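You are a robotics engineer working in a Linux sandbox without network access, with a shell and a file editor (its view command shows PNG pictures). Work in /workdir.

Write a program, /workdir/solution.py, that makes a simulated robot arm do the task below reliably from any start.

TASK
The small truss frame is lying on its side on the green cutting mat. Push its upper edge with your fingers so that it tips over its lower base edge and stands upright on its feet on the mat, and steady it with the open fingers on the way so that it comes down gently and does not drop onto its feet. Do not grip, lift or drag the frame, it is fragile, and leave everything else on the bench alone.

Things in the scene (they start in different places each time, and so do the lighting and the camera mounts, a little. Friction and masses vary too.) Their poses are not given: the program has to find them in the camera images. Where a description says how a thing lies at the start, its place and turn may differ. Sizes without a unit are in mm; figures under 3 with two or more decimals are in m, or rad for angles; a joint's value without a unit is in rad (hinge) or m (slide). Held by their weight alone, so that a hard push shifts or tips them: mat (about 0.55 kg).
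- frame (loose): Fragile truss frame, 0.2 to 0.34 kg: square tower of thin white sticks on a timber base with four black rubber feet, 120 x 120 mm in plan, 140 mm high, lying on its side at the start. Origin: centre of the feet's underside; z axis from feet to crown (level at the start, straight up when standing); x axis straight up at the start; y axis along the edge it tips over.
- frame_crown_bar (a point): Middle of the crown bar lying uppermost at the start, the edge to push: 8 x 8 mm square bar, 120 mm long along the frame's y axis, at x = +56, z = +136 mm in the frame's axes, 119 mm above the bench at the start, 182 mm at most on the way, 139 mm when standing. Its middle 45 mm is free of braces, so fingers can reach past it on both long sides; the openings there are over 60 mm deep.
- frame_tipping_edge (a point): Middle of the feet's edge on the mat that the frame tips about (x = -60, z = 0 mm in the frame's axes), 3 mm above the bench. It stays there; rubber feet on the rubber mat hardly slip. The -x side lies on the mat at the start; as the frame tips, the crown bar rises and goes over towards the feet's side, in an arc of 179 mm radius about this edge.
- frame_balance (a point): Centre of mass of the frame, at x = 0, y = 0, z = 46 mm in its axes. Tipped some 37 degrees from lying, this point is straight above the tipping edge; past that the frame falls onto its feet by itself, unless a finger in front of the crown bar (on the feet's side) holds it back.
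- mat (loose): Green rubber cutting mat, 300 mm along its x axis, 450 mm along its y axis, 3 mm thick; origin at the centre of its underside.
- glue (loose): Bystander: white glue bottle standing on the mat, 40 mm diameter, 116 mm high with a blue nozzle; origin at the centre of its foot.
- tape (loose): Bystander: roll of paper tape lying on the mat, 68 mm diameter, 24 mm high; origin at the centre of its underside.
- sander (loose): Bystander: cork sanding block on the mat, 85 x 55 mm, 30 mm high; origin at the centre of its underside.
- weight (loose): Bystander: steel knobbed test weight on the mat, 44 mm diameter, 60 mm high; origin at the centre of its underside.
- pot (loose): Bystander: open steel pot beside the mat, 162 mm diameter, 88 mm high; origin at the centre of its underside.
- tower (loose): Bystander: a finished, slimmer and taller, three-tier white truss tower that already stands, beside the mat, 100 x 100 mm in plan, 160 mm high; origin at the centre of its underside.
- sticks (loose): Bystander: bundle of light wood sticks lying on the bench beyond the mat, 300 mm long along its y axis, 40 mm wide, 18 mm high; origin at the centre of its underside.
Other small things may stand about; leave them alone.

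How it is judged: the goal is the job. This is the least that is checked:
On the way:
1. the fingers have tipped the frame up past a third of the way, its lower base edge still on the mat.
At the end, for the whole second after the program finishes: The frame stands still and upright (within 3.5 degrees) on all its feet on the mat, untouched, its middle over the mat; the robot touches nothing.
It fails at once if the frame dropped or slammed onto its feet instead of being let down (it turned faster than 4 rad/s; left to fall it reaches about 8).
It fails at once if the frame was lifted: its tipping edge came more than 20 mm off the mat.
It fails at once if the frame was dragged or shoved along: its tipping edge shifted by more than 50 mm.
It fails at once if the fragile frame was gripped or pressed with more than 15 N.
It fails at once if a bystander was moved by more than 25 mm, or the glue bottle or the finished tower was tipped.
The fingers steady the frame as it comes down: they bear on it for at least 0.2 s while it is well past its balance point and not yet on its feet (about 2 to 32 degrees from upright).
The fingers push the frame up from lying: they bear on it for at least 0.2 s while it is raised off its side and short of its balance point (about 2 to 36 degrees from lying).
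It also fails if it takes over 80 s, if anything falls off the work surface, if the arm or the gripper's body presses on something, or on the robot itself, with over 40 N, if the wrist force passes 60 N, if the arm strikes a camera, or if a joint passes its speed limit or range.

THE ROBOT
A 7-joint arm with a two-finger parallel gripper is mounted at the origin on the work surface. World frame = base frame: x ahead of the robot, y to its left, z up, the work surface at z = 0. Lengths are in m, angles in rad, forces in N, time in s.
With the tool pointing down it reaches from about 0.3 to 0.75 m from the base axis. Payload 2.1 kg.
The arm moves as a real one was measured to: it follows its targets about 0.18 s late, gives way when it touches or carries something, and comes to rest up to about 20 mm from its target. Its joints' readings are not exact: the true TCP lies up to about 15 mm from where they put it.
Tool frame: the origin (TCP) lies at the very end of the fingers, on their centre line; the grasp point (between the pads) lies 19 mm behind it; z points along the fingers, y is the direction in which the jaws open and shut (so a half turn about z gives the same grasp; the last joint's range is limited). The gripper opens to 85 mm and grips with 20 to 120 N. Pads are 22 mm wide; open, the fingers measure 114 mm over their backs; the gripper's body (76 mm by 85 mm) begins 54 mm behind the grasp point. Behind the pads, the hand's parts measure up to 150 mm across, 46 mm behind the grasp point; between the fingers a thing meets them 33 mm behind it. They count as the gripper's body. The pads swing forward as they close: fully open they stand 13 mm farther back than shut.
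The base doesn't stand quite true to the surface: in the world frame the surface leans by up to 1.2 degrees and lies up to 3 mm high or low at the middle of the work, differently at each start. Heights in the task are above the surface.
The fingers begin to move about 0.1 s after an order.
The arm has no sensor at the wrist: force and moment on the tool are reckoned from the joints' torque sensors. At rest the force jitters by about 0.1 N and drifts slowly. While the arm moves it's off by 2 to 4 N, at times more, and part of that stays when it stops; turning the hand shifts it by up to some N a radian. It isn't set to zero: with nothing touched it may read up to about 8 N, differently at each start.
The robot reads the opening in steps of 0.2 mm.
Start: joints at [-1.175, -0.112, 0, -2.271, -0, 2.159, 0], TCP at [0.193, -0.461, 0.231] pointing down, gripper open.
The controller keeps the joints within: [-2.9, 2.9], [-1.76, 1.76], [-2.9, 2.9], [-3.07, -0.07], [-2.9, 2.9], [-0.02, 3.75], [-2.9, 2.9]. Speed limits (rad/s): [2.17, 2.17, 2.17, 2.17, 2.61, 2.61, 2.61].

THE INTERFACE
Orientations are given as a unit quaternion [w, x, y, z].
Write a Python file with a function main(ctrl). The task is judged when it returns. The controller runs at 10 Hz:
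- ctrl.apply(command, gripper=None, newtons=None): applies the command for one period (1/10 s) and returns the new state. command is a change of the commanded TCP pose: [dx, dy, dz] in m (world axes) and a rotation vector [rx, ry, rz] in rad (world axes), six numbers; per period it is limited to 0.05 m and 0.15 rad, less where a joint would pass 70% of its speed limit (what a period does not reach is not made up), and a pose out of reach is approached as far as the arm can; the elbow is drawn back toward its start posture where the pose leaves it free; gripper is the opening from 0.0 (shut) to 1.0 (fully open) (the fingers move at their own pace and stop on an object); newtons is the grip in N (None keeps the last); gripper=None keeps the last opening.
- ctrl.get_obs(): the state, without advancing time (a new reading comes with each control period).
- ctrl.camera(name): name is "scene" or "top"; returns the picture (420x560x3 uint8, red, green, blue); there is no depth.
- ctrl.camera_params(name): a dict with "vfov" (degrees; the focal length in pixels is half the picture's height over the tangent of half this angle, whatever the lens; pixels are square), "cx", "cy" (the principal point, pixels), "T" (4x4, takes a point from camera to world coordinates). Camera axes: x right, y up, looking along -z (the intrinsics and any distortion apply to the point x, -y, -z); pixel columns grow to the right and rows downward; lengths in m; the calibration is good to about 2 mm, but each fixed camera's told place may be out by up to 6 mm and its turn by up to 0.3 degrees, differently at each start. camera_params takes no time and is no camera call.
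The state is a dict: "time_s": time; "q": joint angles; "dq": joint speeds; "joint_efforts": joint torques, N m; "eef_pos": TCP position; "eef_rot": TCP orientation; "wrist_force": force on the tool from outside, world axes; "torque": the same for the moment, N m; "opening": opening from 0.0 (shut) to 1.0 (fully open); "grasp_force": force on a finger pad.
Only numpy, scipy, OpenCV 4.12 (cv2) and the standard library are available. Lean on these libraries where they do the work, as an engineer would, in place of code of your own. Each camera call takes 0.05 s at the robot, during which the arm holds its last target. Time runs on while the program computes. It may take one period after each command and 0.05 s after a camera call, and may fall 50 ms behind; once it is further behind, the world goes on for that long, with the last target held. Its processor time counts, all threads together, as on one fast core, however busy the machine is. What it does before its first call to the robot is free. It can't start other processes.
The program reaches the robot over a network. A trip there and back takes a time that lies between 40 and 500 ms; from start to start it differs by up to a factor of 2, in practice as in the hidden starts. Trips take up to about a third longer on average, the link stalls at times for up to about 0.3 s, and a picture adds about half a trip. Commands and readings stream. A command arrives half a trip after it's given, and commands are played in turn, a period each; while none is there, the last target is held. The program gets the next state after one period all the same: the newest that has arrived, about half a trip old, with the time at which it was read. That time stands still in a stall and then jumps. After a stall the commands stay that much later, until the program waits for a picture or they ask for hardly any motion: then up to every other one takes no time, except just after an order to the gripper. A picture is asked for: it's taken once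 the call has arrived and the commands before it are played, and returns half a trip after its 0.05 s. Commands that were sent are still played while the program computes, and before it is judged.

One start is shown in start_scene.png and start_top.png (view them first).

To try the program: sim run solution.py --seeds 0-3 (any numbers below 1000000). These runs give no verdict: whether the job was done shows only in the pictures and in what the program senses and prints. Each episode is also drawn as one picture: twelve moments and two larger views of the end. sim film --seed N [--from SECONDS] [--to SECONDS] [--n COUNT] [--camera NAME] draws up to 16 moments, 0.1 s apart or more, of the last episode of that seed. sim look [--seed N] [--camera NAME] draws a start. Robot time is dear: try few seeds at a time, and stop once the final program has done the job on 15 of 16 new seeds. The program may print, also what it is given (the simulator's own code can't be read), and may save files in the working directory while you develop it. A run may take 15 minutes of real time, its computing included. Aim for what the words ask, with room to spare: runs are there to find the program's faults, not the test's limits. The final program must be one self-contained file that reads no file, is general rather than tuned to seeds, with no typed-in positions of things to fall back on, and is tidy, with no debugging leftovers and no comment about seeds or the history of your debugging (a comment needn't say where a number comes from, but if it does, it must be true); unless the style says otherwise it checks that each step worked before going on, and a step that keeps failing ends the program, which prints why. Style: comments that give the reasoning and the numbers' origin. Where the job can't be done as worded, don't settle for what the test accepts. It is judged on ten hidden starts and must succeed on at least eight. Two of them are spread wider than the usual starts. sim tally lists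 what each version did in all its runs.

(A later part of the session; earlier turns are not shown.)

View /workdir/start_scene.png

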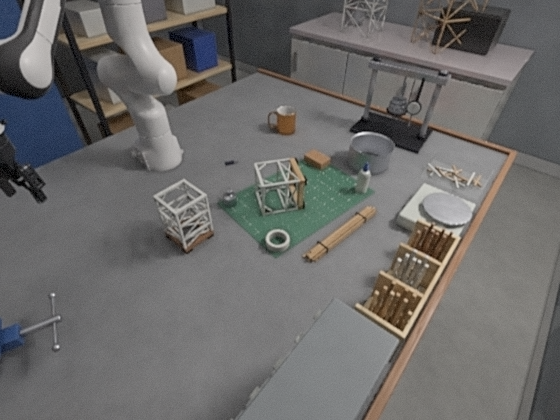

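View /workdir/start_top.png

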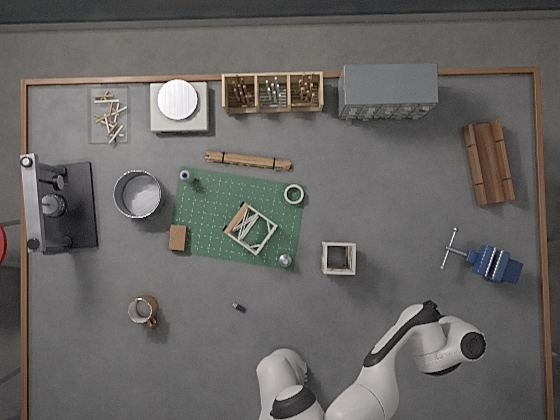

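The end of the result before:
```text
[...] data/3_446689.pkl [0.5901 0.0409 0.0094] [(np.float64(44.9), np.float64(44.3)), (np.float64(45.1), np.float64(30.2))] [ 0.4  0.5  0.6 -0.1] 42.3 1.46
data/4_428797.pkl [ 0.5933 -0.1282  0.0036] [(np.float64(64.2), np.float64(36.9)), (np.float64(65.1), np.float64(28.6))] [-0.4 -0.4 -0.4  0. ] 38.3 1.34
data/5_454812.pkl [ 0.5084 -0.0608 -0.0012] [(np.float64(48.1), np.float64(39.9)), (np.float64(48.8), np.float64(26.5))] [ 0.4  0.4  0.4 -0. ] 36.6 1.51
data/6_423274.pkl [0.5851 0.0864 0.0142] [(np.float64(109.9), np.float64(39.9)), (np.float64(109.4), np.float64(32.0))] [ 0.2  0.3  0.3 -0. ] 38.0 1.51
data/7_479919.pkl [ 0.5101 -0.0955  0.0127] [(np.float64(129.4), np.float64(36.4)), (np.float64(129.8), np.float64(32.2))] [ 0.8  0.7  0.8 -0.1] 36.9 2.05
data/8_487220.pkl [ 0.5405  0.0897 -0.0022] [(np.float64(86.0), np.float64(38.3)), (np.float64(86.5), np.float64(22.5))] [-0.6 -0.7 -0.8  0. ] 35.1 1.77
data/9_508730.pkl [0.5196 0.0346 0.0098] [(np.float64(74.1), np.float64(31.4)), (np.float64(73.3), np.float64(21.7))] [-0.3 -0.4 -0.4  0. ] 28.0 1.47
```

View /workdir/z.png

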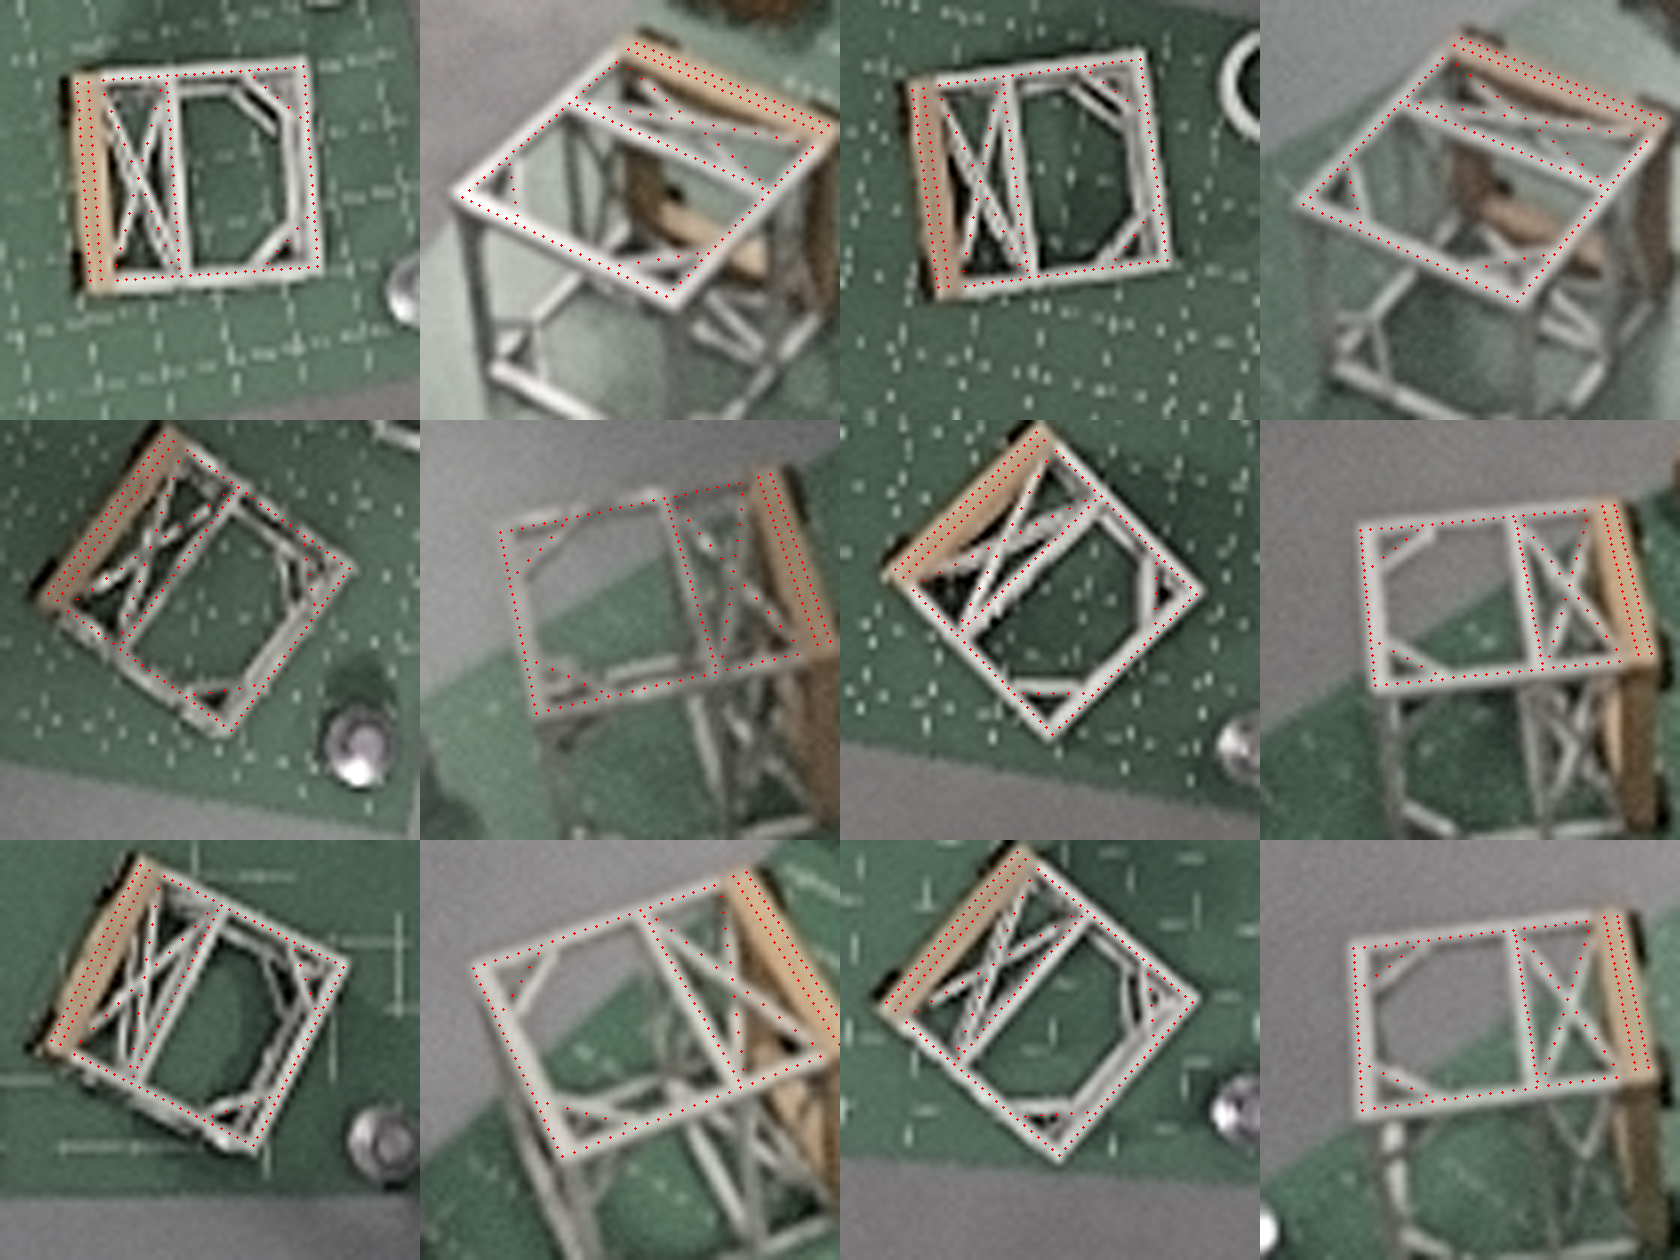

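```bash
cd /workdir; mkdir -p d2; sed '/^if __name__/,$d' vis.py > base.py; cat base.py > exp1.py; cat >> exp1.py <<'E'
import pickle
from scipy.spatial.transform import Slerp
def rot(o):
    return Rotation.from_quat(np.roll(o['eef_rot'],-1))
def hand(yaw,lean=0):
    u=np.array([np.cos(yaw),np.sin(yaw),0]); z=-UP*np.cos(lean)-u*np.sin(lean); y=-u*np.cos(lean)+UP*np.sin(lean)
    return Rotation.from_matrix(np.c_[np.cross(y,z),y,z])
def main(ctrl):
    cams={n:Camera(ctrl.camera_params(n)) for n in('top','scene')}
    ims={n:ctrl.camera(n) for n in cams}
    e,yaw,out,res,b=find(ims,cams)
    o=ctrl.get_obs(); st=dict(p=o['eef_pos'].copy(),R=rot(o)); log=[]; shots=[]
    def step(p,R,g=None):
        o=ctrl.apply(np.r_[p-st['p'],(R*st['R'].inv()).as_rotvec()],g); st['p']=p;st['R']=R
        log.append((p,R.as_quat(),o)); return o
    def move(p,R,n,g=None,hold=8):
        p0=st['p']; S=Slerp([0,1],Rotation.concatenate([st['R'],R]))
        for k in range(1,n+1):
            s=(1-np.cos(np.pi*k/n))/2; step(p0+(p-p0)*s,S(s),g)
        for k in range(hold): step(p,R,g)
    def shot():
        shots.append(({n:ctrl.camera(n) for n in cams},step(st['p'],st['R'])))
    move(st['p']+[0,0,.08],st['R'],8,hold=0)
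    u=np.array([np.cos(yaw),np.sin(yaw),0])
    c=np.r_[e[:2],.23]
    Rc=Rotation.from_rotvec([0,-np.radians(45),0])*hand(np.pi/2)
    move(np.r_[e[:2],.30],Rc,30,hold=0)
    move(c,Rc,8); shot()
    move(c,Rc,1,.45); shot()
    move(c,Rc,1,0); shot()
    move(c,hand(yaw),15,.45); shot()
    def arc(t):
        return place(np.array([.056,0,.136]),e+[0,0,.08],yaw,t),hand(yaw,np.radians(-22)+t/2)
    move(*arc(0),15); shot()
    for t in np.linspace(0,np.pi/2,80): step(*arc(t))
    move(st['p'],st['R'],1); shot()
    pickle.dump(dict(log=log,shots=shots,ims=ims,e=e,yaw=yaw,P={n:ctrl.camera_params(n) for n in cams}),open('d2/%d.pkl'%(e[0]*1e5),'wb'))
E
sim run exp1.py --seeds 0-2; ls d2 pics
cat > a1.py <<'E'
from base import *
import pickle,glob
np.set_printoptions(precision=1,suppress=True,linewidth=200)
rows=[]
for k,f in enumerate(sorted(glob.glob('d2/*.pkl'))):
    d=pickle.load(open(f,'rb'))
    for n in('top','scene'):
        cam=Camera(d['P'][n]); t=[]
        for ims,o in d['shots']:
            p=cam.project(o['eef_pos']); u,v=p.astype(int)-40
            im=cv2.resize(ims[n][v:v+80,u:u+80],None,fx=4,fy=4,interpolation=cv2.INTER_CUBIC)
            cv2.circle(im,tuple(((p-[u,v]+.5)*4).astype(int)),2,(255,0,0),-1); t.append(im)
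        rows.append(np.hstack(t))
    print(f)
    for i,(p,q,o) in enumerate(d['log']):
        if (k==0 and i%2==0) or i%8==0:
            print(i,'%.2f'%o['time_s'],p*1e3,(o['eef_pos']-p)*1e3,np.degrees((Rotation.from_quat(np.roll(o['eef_rot'],-1))*Rotation.from_quat(q).inv()).as_rotvec()),o['wrist_force'],'%.2f'%o['opening'])
cv2.imwrite('z.png',np.vstack(rows)[...,::-1])
E
python3 a1.py
```

View /workdir/z.png

```text
seed 0: ran (29.57 s, 0.8 s of it while the program computed)
  peaks (forces smoothed over 0.04 s; joint_speed as a share of its limit): {'wrist_N': 0.91, 'joint_speed': 0.52}
seed 1: ran (28.02 s, 1.1 s of it while the program computed)
  peaks (forces smoothed over 0.04 s; joint_speed as a share of its limit): {'wrist_N': 1.01, 'joint_speed': 0.52}
seed 2: ran (28.57 s, 1.02 s of it while the program computed)
  peaks (forces smoothed over 0.04 s; joint_speed as a share of its limit): {'wrist_N': 1.28, 'joint_speed': 0.67}
seed 0 drawn, picture: /workdir/pics/film_13_0.png
seed 1 drawn, picture: /workdir/pics/film_13_1.png
seed 2 drawn, picture: /workdir/pics/film_13_2.png
3 run
d2:
54373.pkl
55107.pkl
59011.pkl

pics:
film_13_0.png
film_13_1.png
film_13_2.png
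look_1.png
d2/54373.pkl
0 1.57 [ 192.3 -460.2  233.1] [-0. -0. -3.] [-0. -0. -0.] [ 1.9  1.4 -2.8] 1.00
2 1.81 [ 192.3 -460.2  254.8] [ -0.   -0.  -24.7] [-0. -0. -0.] [ 2.1  1.6 -2.8] 1.00
4 1.97 [ 192.3 -460.2  285.4] [ -0.   -0.  -55.3] [-0. -0. -0.] [ 2.1  1.7 -3. ] 1.00
6 2.21 [ 192.3 -460.2  307. ] [  0.6  -1.5 -63.5] [-0. -0. -0.] [-0.9  3.4 -4.6] 1.00
8 2.37 [ 193.3 -459.   310.1] [ -0.2  -3.2 -46.3] [-0.1  0.  -0.2] [ 0.7  1.2 -5.7] 1.00
10 2.58 [ 200.9 -449.3  309.8] [ -7.9 -12.5 -17.7] [ 0.3  0.8 -1.6] [ 2.6  2.9 -3.3] 1.00
12 2.77 [ 215.9 -430.4  309.4] [-22.8 -31.6  -5.7] [ 1.2  2.4 -4.3] [ 1.2  2.3 -3.9] 1.00
14 2.97 [ 237.5 -403.   308.8] [-41.7 -57.7  -4.4] [ 2.7  4.8 -7.9] [ 1.2  2.3 -3.5] 1.00
16 3.19 [ 264.7 -368.5  308. ] [-54.8 -77.8  -3.1] [  4.8   7.2 -10.8] [ 0.4  0.9 -3.4] 1.00
18 3.40 [ 296.6 -328.2  307.1] [-63.7 -92.9  -1.4] [  6.    8.6 -12.9] [-1.4  2.1 -3.4] 1.00
20 3.59 [ 331.5 -283.9  306.1] [ -72.1 -105.7   -0.2] [  6.9   9.8 -14.8] [ 0.2  2.5 -4.6] 1.00
22 3.81 [ 368.  -237.6  305. ] [ -73.8 -108.8    0.4] [  7.2  10.2 -15.3] [-0.7  0.9 -4.9] 1.00
24 4.00 [ 404.6 -191.4  304. ] [ -76.7 -111.9    0.5] [  7.5  10.7 -16. ] [-2.   2.9 -4.9] 1.00
26 4.17 [ 439.5 -147.1  303. ] [ -80.  -114.5    0.5] [  7.6  11.  -16.6] [-2.   1.2 -5.2] 1.00
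28 4.41 [ 471.3 -106.8  302.1] [-70.2 -98.7  -0.2] [  6.6   9.7 -14.6] [-3.4  2.2 -6.4] 1.00
30 4.59 [498.6 -72.2 301.3] [-67.2 -90.9   0.1] [  6.1   8.9 -13.7] [-3.8  0.8 -6.1] 1.00
32 4.80 [520.2 -44.9 300.7] [-60.2 -73.1   3.7] [  4.9   6.9 -11.4] [-3.9  1.  -6.5] 1.00
34 5.00 [535.1 -26.  300.2] [-49.6 -55.6   4.4] [ 3.8  5.1 -8.8] [-4.6 -0.2 -7.5] 1.00
36 5.21 [542.8 -16.3 300. ] [-36.8 -34.   -0.8] [ 2.3  3.5 -5.8] [-4.7 -0.5 -7.2] 1.00
38 5.39 [543.7 -15.1 297.3] [-23.7 -15.   -0.7] [ 1.3  2.  -3.1] [-3.1 -0.8 -7.7] 1.00
40 5.60 [543.7 -15.1 278.4] [-12.6  -2.4  17.3] [ 0.9  0.9 -1.3] [-5.  -0.  -7.2] 1.00
42 5.80 [543.7 -15.1 251.6] [-8.6  0.7 42.4] [ 1.   0.6 -0.9] [-4.7 -0.4 -7.8] 1.00
44 6.00 [543.7 -15.1 232.7] [-5.1  0.7 54.5] [ 1.2  0.3 -0.8] [-3.4  0.4 -7. ] 1.00
46 6.20 [543.7 -15.1 230. ] [-3.   1.  34.1] [ 1.4  0.2 -0.7] [-2.7 -1.1 -7. ] 1.00
48 6.39 [543.7 -15.1 230. ] [-2.6 -0.4  8.7] [0.1 0.5 0.2] [-3.8 -2.1 -8. ] 1.00
50 6.59 [543.7 -15.1 230. ] [-1.8 -2.  -3. ] [-0.5  0.8  0.4] [-4.3 -0.4 -7.4] 1.00
52 6.78 [543.7 -15.1 230. ] [-1.1 -1.2 -2.9] [-0.4  0.8  0.5] [-5.5 -0.7 -7.4] 1.00
54 7.83 [543.7 -15.1 230. ] [ 0.1 -1.4 -1.4] [-0.3  0.6  0.5] [-2.9 -0.5 -8.4] 1.00
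56 8.06 [543.7 -15.1 230. ] [ 0.1 -1.4 -1.4] [-0.3  0.6  0.5] [-2.7 -0.5 -8.6] 1.00
58 8.22 [543.7 -15.1 230. ] [ 0.2 -1.3 -1.3] [-0.3  0.6  0.5] [-3.2 -0.7 -8.1] 1.00
60 8.44 [543.7 -15.1 230. ] [ 0.1 -1.4 -1.1] [-0.3  0.5  0.5] [-3.9 -0.9 -7.6] 0.68
62 8.65 [543.7 -15.1 230. ] [ 0.1 -1.5 -1. ] [-0.3  0.5  0.5] [-3.6 -1.1 -7.7] 0.45
64 9.72 [543.7 -15.1 230. ] [-0.1 -1.5 -0.7] [-0.3  0.5  0.5] [-4.2 -1.6 -7.6] 0.45
66 9.86 [543.7 -15.1 230. ] [-0.2 -1.4 -0.7] [-0.3  0.5  0.5] [-4.3 -1.6 -7.6] 0.45
68 10.11 [543.7 -15.1 230. ] [-0.1 -1.3 -0.6] [-0.3  0.5  0.5] [-4.4 -1.  -7.2] 0.42
70 10.32 [543.7 -15.1 230. ] [-0.2 -1.5 -0.5] [-0.3  0.5  0.5] [-3.9 -1.7 -7.4] 0.06
72 10.53 [543.7 -15.1 230. ] [-0.2 -1.6 -0.4] [-0.3  0.4  0.5] [-4.  -1.1 -7.5] 0.00
74 11.58 [543.7 -15.1 230. ] [-0.4 -1.5 -0.2] [-0.3  0.4  0.5] [-4.6 -1.3 -7.9] 0.00
76 11.78 [543.7 -15.1 230. ] [-0.4 -1.5 -0.2] [-0.2 -1.5  0.2] [-4.5 -1.1 -7.8] 0.00
78 11.98 [543.7 -15.1 230. ] [-0.3 -1.5 -0.1] [ 0.1 -7.  -0.6] [-4.1 -1.4 -8. ] 0.04
80 12.18 [543.7 -15.1 230. ] [-2.4 -1.4 -3.8] [  0.5 -14.1  -1.6] [-4.8 -0.7 -8.7] 0.39
82 12.38 [543.7 -15.1 230. ] [ -4.5  -0.3 -12.8] [  1.  -18.3  -2.5] [-6.2 -2.3 -6.8] 0.45
84 12.57 [543.7 -15.1 230. ] [ -4.3   0.8 -12. ] [  1.5 -20.   -2.4] [-5.2 -0.6 -6.4] 0.45
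86 12.77 [543.7 -15.1 230. ] [-8.2  1.9 -5.6] [  1.9 -18.8  -1.9] [-4.6 -0.2 -6.7] 0.45
88 12.97 [543.7 -15.1 230. ] [-12.7   3.3   1.6] [  1.9 -13.8  -1.2] [-5.1 -2.5 -4.9] 0.45
90 13.18 [543.7 -15.1 230. ] [-11.4   3.8   1.1] [ 1.5 -7.1 -0.4] [-7.4 -1.3 -3.7] 0.45
92 13.35 [543.7 -15.1 230. ] [-7.7  3.9 -2.2] [ 1.2 -2.8  0. ] [-7.5 -1.6 -2.7] 0.45
94 13.57 [543.7 -15.1 230. ] [-3.1  3.5 -5.2] [ 1.1 -0.9  0.2] [-7.6 -1.8 -3.4] 0.45
96 13.79 [543.7 -15.1 230. ] [-2.4  3.3 -5.1] [ 1.  -0.8  0.2] [-6.6 -2.5 -3.8] 0.45
98 14.79 [543.7 -15.1 230. ] [-2.3  3.3 -4.9] [ 1.  -0.8  0.2] [-7.2 -2.1 -3.5] 0.45
100 15.01 [544.5 -20.9 229.1] [-3.   9.1 -4. ] [ 0.1 -0.9  0.2] [-7.3 -2.  -3.4] 0.45
102 15.19 [546.5 -37.4 226.6] [-5.1 25.5 -1.5] [-2.6 -1.2  0.2] [-7.  -1.7 -3.1] 0.45
104 15.43 [549.5 -61.7 222.8] [-8.4 43.3  2.3] [-6.5 -1.6 -0.4] [-6.8 -1.5 -4.1] 0.45
106 15.62 [552.9 -89.6 218.6] [-11.5  56.1   5.1] [-9.4 -1.7 -0.6] [-5.6  0.  -3.7] 0.45
108 15.81 [ 556.2 -116.3  214.5] [-13.4  60.3   6.1] [-10.6  -1.7  -0.8] [-7.2 -2.4 -2.9] 0.45
110 16.01 [ 558.7 -137.2  211.3] [-14.2  58.2   5.6] [-10.3  -1.5  -0.9] [-7.1 -0.2 -1.6] 0.45
112 16.23 [ 560.1 -148.6  209.5] [-13.3  40.5   3.2] [-7.5 -1.  -0.9] [-6.6 -1.1 -1.3] 0.45
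114 16.39 [ 560.3 -150.1  209.3] [-11.3  21.1  -0.3] [-4.7 -0.5 -1. ] [-6.9 -2.1 -2.8] 0.45
116 16.63 [ 560.3 -150.1  209.3] [-8.   1.4 -4.7] [-1.9  0.1 -1. ] [-8.  -0.5 -2.5] 0.45
118 16.82 [ 560.3 -150.1  209.3] [-5.8 -3.4 -6.2] [-1.3  0.2 -1. ] [-6.7 -1.9 -3.4] 0.45
120 17.02 [ 560.3 -150.1  209.3] [-3.8 -0.9 -5.5] [-1.1  0.1 -0.7] [-7.  -2.3 -1. ] 0.45
122 18.02 [ 560.3 -150.1  209.3] [-3.   0.9 -4.8] [-0.6 -0.1 -0.6] [-7.6 -2.9 -2.9] 0.45
124 18.26 [ 560.  -147.7  212. ] [-2.7 -1.4 -7.5] [-0.  -0.1 -0.6] [-7.8 -3.  -3. ] 0.45
126 18.38 [ 559.5 -143.   217.2] [ -2.   -6.  -12.7] [ 1.2  0.  -0.6] [-7.8 -3.2 -2.8] 0.45
128 18.65 [ 558.8 -138.   222.2] [ -0.2  -8.6 -17. ] [ 2.4  0.  -0.4] [-7.7 -1.8 -2.4] 0.45
130 18.86 [ 558.2 -132.8  227. ] [  2.4  -8.4 -19. ] [ 3.3 -0.   0.5] [-6.4 -3.  -2.3] 0.45
132 19.03 [ 557.5 -127.4  231.7] [  4.3 -10.4 -17.9] [3.7 0.  0.8] [-6.1 -2.4 -2.4] 0.45
134 19.25 [ 556.9 -121.9  236. ] [  6.5 -11.8 -14.3] [3.8 0.  0.9] [-6.2 -1.3 -2.2] 0.45
136 19.46 [ 556.2 -116.1  240.2] [  6.3 -13.4 -13.6] [4.1 0.3 0.9] [-6.1 -1.9 -2.1] 0.45
138 19.65 [ 555.4 -110.3  244.1] [  6.4 -14.1 -13.5] [4.2 0.4 1. ] [-7.1 -1.3 -0.8] 0.45
140 19.85 [ 554.7 -104.2  247.8] [  6.5 -14.1 -13. ] [4.3 0.5 1. ] [-7.2 -2.5 -2.8] 0.45
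142 20.02 [553.9 -98.1 251.3] [  6.6 -15.4 -13.1] [4.4 0.6 1. ] [-5.9 -1.6 -2.5] 0.45
144 20.26 [553.2 -91.8 254.5] [  6.4 -14.6 -11.9] [4.2 0.6 1. ] [-6.5 -2.4 -3.8] 0.45
146 20.43 [552.4 -85.4 257.4] [  6.5 -15.5 -11.7] [4.4 0.7 1. ] [-5.  -3.  -3.4] 0.45
148 20.64 [551.6 -78.8 260.1] [  6.5 -15.5 -11. ] [4.3 0.7 1. ] [-5.6 -2.8 -4. ] 0.45
150 20.85 [550.8 -72.2 262.5] [  6.4 -15.4 -10.3] [4.2 0.8 1. ] [-6.8 -2.9 -2.2] 0.45
152 21.06 [549.9 -65.5 264.7] [  6.3 -15.3  -9.5] [4.2 0.9 1. ] [-7.8 -2.9 -3.1] 0.45
154 21.26 [549.1 -58.7 266.6] [  6.2 -15.4  -9. ] [4.2 0.9 1. ] [-6.5 -1.9 -2.6] 0.45
156 21.46 [548.2 -51.8 268.2] [  6.2 -15.5  -8.4] [4.1 1.  0.9] [-7.5 -0.7 -4.4] 0.45
158 21.61 [547.4 -44.9 269.5] [  6.3 -17.3  -8.2] [4.4 1.1 0.9] [-6.9 -2.7 -3.9] 0.45
160 21.83 [546.5 -37.9 270.6] [  6.1 -16.5  -7.4] [4.2 1.1 0.9] [-6.9 -2.  -2. ] 0.45
162 22.04 [545.7 -30.9 271.3] [  6.  -16.3  -6.7] [4.1 1.2 0.9] [-6.9 -1.8 -2.9] 0.45
164 22.15 [544.8 -23.8 271.8] [  6.4 -19.5  -6.6] [4.7 1.3 0.9] [-6.5 -2.1 -3.5] 0.45
166 22.46 [543.9 -16.8 272. ] [  5.8 -15.7  -5.4] [4.  1.3 0.9] [-6.3 -1.8 -2.7] 0.45
168 22.64 [543.1  -9.7 272. ] [  5.9 -19.   -4.9] [4.6 1.4 0.9] [-7.1 -3.3 -4.1] 0.45
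170 22.87 [542.2  -2.7 271.6] [  6.1 -20.6  -4.5] [4.6 1.4 0.8] [-6.8 -1.1 -3.2] 0.45
172 23.06 [541.3   4.3 271. ] [  6.1 -19.8  -3.7] [4.6 1.5 0.8] [-7.1 -3.6 -3.1] 0.45
174 23.19 [540.5  11.3 270.1] [  6.3 -21.8  -2.7] [4.9 1.6 0.8] [-9.2 -0.9 -4.1] 0.45
176 23.45 [539.6  18.3 268.9] [  5.8 -19.8  -2. ] [4.6 1.6 0.8] [-7.4 -1.7 -3.2] 0.45
178 23.66 [538.8  25.2 267.4] [  5.6 -19.4  -1.3] [4.5 1.6 0.7] [-7.1 -3.7 -3.2] 0.45
180 23.81 [537.9  32.  265.6] [  5.8 -20.9  -0.3] [4.7 1.7 0.7] [-6.5 -2.2 -3.7] 0.45
182 24.06 [537.1  38.8 263.6] [  5.3 -19.    0.2] [4.4 1.7 0.7] [-6.4 -3.3 -5.4] 0.45
184 24.06 [536.3  45.5 261.3] [  6.1 -25.7   2.5] [5.5 1.9 0.7] [-6.4 -3.3 -5.4] 0.45
186 24.45 [535.5  52.1 258.8] [  4.4 -18.9   2.6] [4.4 1.7 0.6] [-8.2 -3.2 -4.5] 0.45
188 24.67 [534.7  58.5 255.9] [  3.9 -19.8   4.2] [4.5 1.7 0.6] [-8.  -1.9 -3.6] 0.45
190 24.86 [533.9  64.9 252.9] [  3.3 -20.5   6. ] [4.5 1.6 0.6] [-6.7 -2.8 -4.1] 0.45
192 25.03 [533.1  71.1 249.5] [  2.5 -20.6   8. ] [4.7 1.5 0.6] [-6.3 -3.1 -4.7] 0.45
194 25.22 [532.4  77.2 246. ] [  1.6 -20.9  10.2] [4.7 1.4 0.6] [-7.6 -2.3 -4.1] 0.45
196 25.47 [531.7  83.2 242.1] [  0.9 -19.1  11. ] [4.5 1.1 0.7] [-7.  -2.9 -3.8] 0.45
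198 25.66 [531.   89.  238.1] [  1.2 -18.8  11.4] [4.6 1.1 0.7] [-6.4 -2.4 -3.6] 0.45
200 25.78 [530.3  94.6 233.8] [  1.7 -20.5  13.1] [5.  1.1 0.7] [-7.  -2.5 -2.6] 0.45
202 26.02 [529.6 100.1 229.3] [  1.7 -18.3  12.5] [4.9 1.  0.8] [-6.4 -1.6 -3.2] 0.45
204 26.26 [529.6 100.1 229.3] [  1.1 -10.9   7.3] [3.6 0.7 0.8] [-7.  -3.  -5.2] 0.45
206 26.47 [529.6 100.1 229.3] [ 0.3 -4.4  2.2] [2.6 0.4 0.9] [-5.9 -3.7 -4.4] 0.45
208 26.66 [529.6 100.1 229.3] [-1.3  1.1 -2.6] [1.6 0.3 1. ] [-7.4 -2.3 -4.6] 0.45
210 26.82 [529.6 100.1 229.3] [-2.   3.4 -4.6] [1.4 0.3 1. ] [-6.2 -4.  -4.5] 0.45
212 28.02 [529.6 100.1 229.3] [-1.7  1.5 -4.5] [1.3 0.3 0.9] [-6.4 -2.2 -5.2] 0.45
d2/55107.pkl
0 1.67 [ 192.3 -460.2  233.1] [-0. -0. -3.] [-0. -0. -0.] [-0.2 -2.7 -0.5] 1.00
8 2.48 [ 193.3 -459.   310.1] [ -0.2  -3.2 -29.9] [-0.1  0.  -0.2] [-0.1 -1.9 -0.5] 1.00
16 3.27 [ 266.3 -367.6  308. ] [-45.5 -67.5  -2.8] [ 4.4  6.2 -9.2] [ 0.3 -2.5 -0.4] 1.00
24 4.08 [ 409. -189.  304.] [-60.  -88.8  -0.1] [  6.1   8.6 -12.7] [ 0.6  0.3 -1.1] 1.00
32 4.88 [527.  -41.2 300.7] [-50.3 -56.9   4.4] [ 3.9  5.3 -9. ] [-1.5  1.7  2.1] 1.00
40 5.67 [551.1 -11.1 278.4] [-10.4  -0.4  16.8] [ 0.9  0.8 -1. ] [-2.3  3.9  1.8] 1.00
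48 6.47 [551.1 -11.1 230. ] [-2.3 -1.2  2. ] [-0.3  0.7  0.3] [-1.   2.7  0.3] 1.00
56 7.84 [551.1 -11.1 230. ] [ 0.2 -1.4 -1.4] [-0.3  0.6  0.5] [-2.6  3.   2. ] 1.00
64 9.28 [551.1 -11.1 230. ] [-0.1 -1.6 -0.8] [-0.4  0.5  0.5] [-2.6  3.   2.4] 0.45
72 10.08 [551.1 -11.1 230. ] [-0.1 -1.6 -0.5] [-0.4  0.5  0.5] [-2.6  3.   2.9] 0.00
80 11.49 [551.1 -11.1 230. ] [-3.9 -1.  -9.2] [ -0.2 -12.2  -0.1] [-1.1  2.7  1.2] 0.45
88 12.29 [551.1 -11.1 230. ] [-12.9   3.3   1.9] [  1.3 -10.6   0.5] [0.9 3.  1.7] 0.45
96 13.09 [551.1 -11.1 230. ] [-2.4  2.8 -5. ] [ 1.1 -0.8  1. ] [ 2.1  3.3 -0.7] 0.45
104 14.51 [553.2 -58.  214.4] [-5.  39.2  9.4] [-6.4 -1.  -0.1] [ 2.8  4.4 -0.9] 0.45
112 15.29 [ 557.1 -145.5  185.2] [-9.5 29.8  6.8] [-6.1 -0.3 -0.9] [ 1.4  2.8 -0.2] 0.45
120 16.11 [ 557.2 -146.9  184.7] [-3.7 -0.3 -5. ] [-1.1  0.1 -0.6] [1.1 0.2 0.4] 0.45
128 17.57 [ 556.6 -134.8  197.7] [ -1.1  -8.3 -16.6] [ 2.3 -0.1 -0.3] [ 1.6  1.9 -1.1] 0.45
136 18.38 [ 555.6 -112.8  215.7] [  5.2 -11.6 -12.5] [3.7 0.1 0.9] [ 1.5  1.9 -0. ] 0.45
144 19.18 [554.5 -88.3 229.9] [  5.  -12.3 -10.8] [3.8 0.4 1. ] [2.3 1.5 0.3] 0.45
152 19.98 [553.3 -61.8 240.1] [  4.7 -12.6  -8.8] [3.6 0.6 0.9] [ 2.1  2.6 -1. ] 0.45
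160 20.78 [552.1 -34.  246. ] [  4.4 -12.9  -6.9] [3.5 0.9 0.9] [ 2.2  1.1 -0.6] 0.45
168 21.57 [550.8  -5.7 247.4] [  4.  -13.2  -5. ] [3.5 1.1 0.8] [ 2.9  3.1 -0.2] 0.45
176 22.37 [549.6  22.5 244.3] [  3.6 -13.2  -2.8] [3.4 1.2 0.7] [ 2.4  3.8 -0.1] 0.45
184 23.18 [548.3  49.9 236.8] [  1.7 -12.6   2.2] [3.3 0.7 0.7] [ 2.6  3.8 -1.2] 0.45
192 23.97 [547.2  75.7 225. ] [  0.4 -11.5   4.1] [3.5 0.2 0.9] [ 2.4  4.7 -1.1] 0.45
200 24.78 [546.1  99.3 209.3] [-4.9 -9.3  3.1] [3.5 0.2 1.1] [ 1.3  4.9 -1.1] 0.45
208 25.58 [545.9 104.8 204.7] [-5.1  2.  -5.9] [1.5 0.3 1. ] [ 2.5  5.1 -1.6] 0.45
d2/59011.pkl
0 1.69 [ 192.3 -460.2  233.1] [-0. -0. -3.] [-0. -0. -0.] [-0.  -0.3 -2.5] 1.00
8 2.48 [ 193.4 -458.8  310.1] [ -0.3  -3.3 -33.9] [-0.1  0.  -0.2] [-0.2 -1.4 -5.2] 1.00
16 3.24 [ 274.3 -356.9  308. ] [-57.2 -81.9  -3. ] [  4.7   6.8 -10.2] [ 0.4 -1.8 -2.9] 1.00
24 4.10 [ 432.6 -157.6  304. ] [-68.3 -99.7   0.2] [  6.1   8.7 -13. ] [ 0.5 -1.  -3.3] 1.00
32 4.73 [563.5   7.3 300.7] [-83.2 -99.4   5.4] [  5.4   8.1 -13.6] [-0.4  1.3 -1.2] 1.00
40 5.69 [590.1  40.9 278.4] [-13.6  -8.7  17.4] [-0.2  1.1 -0.5] [-1.2  1.3 -1.8] 1.00
48 6.47 [590.1  40.9 230. ] [-3.3 -2.5  8.8] [-0.6  0.7  0.3] [-2.3  0.7 -4. ] 1.00
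56 8.05 [590.1  40.9 230. ] [-3.8 -0.3 -3. ] [ 0.4  0.8 -0.4] [-2.   1.7 -2.1] 1.00
64 9.46 [590.1  40.9 230. ] [-4.9 -0.6 -2.3] [ 0.3  0.7 -0.4] [-1.   0.6 -1.9] 0.45
72 10.25 [590.1  40.9 230. ] [-5.5 -0.7 -2.2] [ 0.2  0.7 -0.4] [-1.1  0.  -3.4] 0.00
80 11.74 [590.1  40.9 230. ] [-5.6 -1.5 -4.2] [ -5.1 -13.3  12.3] [-1.  2. -2.] 0.45
88 12.56 [590.1  40.9 230. ] [-5.2  1.2 -4.9] [ -5.2 -12.6  13.4] [-0.2  1.2 -2.7] 0.45
96 13.35 [590.1  40.9 230. ] [-2.5 -0.8 -1.2] [-0.8 -2.7  2.9] [ 0.3 -0.7 -2.9] 0.45
104 14.81 [556.9   7.7 221.5] [30.5 27.1 10.9] [-6.2  2.3  1. ] [-0.2  0.5 -3.1] 0.45
112 15.62 [494.9 -54.2 205.6] [23.7 18.5 13.8] [-5.7  1.9  0.5] [ 0.4 -1.  -2.8] 0.45
120 16.40 [493.9 -55.2 205.4] [-0.6  1.8  6.8] [-1.  -2.5  0.5] [ 0.3 -0.6 -3.6] 0.45
128 17.88 [502.5 -46.6 218.3] [-10.3  -7.1  -6.9] [ 0.7 -4.5  1.9] [-0.4 -0.7 -2.8] 0.45
136 18.68 [518.  -31.1 236.3] [-12.5  -9.3  -7.8] [-0.3 -5.2  1.8] [ 1.  -1.5 -2.5] 0.45
144 19.50 [535.4 -13.7 250.5] [-15. -12.  -8.] [ 0.6 -5.5  2.1] [-0.1 -0.1 -3.3] 0.45
152 20.30 [554.2   5.  260.7] [-16.4 -11.6  -5.4] [ 1.  -5.4  2.5] [-1.  -0.7 -3. ] 0.45
160 21.09 [573.9  24.6 266.6] [-17.4 -11.8  -3.1] [ 1.5 -5.2  2.8] [ 0.8  0.4 -3.8] 0.45
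168 21.88 [593.9  44.7 268. ] [-18.3 -12.1  -0.6] [ 2. -5.  3.] [-0.  -1.9 -3. ] 0.45
176 22.71 [613.9  64.6 264.9] [-17.6 -11.2   1.8] [ 2.2 -4.5  3.2] [ 0.  -0.4 -1.7] 0.45
184 23.48 [633.3  84.  257.4] [-17.8 -11.5   4.4] [ 2.6 -4.3  3.4] [-0.3 -2.  -2.2] 0.45
192 24.27 [651.6 102.2 245.6] [-17.2 -11.3   6.9] [ 2.9 -4.   3.5] [ 0.3 -1.4 -3.2] 0.45
200 25.06 [668.3 119.  229.9] [-16.5 -11.    9.7] [ 3.1 -3.6  3.6] [-0.3  0.3 -4.4] 0.45
208 25.90 [672.2 122.8 225.4] [-2.8  0.1 -3. ] [ 0.6 -1.3  3.2] [ 1.  -0.5 -3.4] 0.45
```

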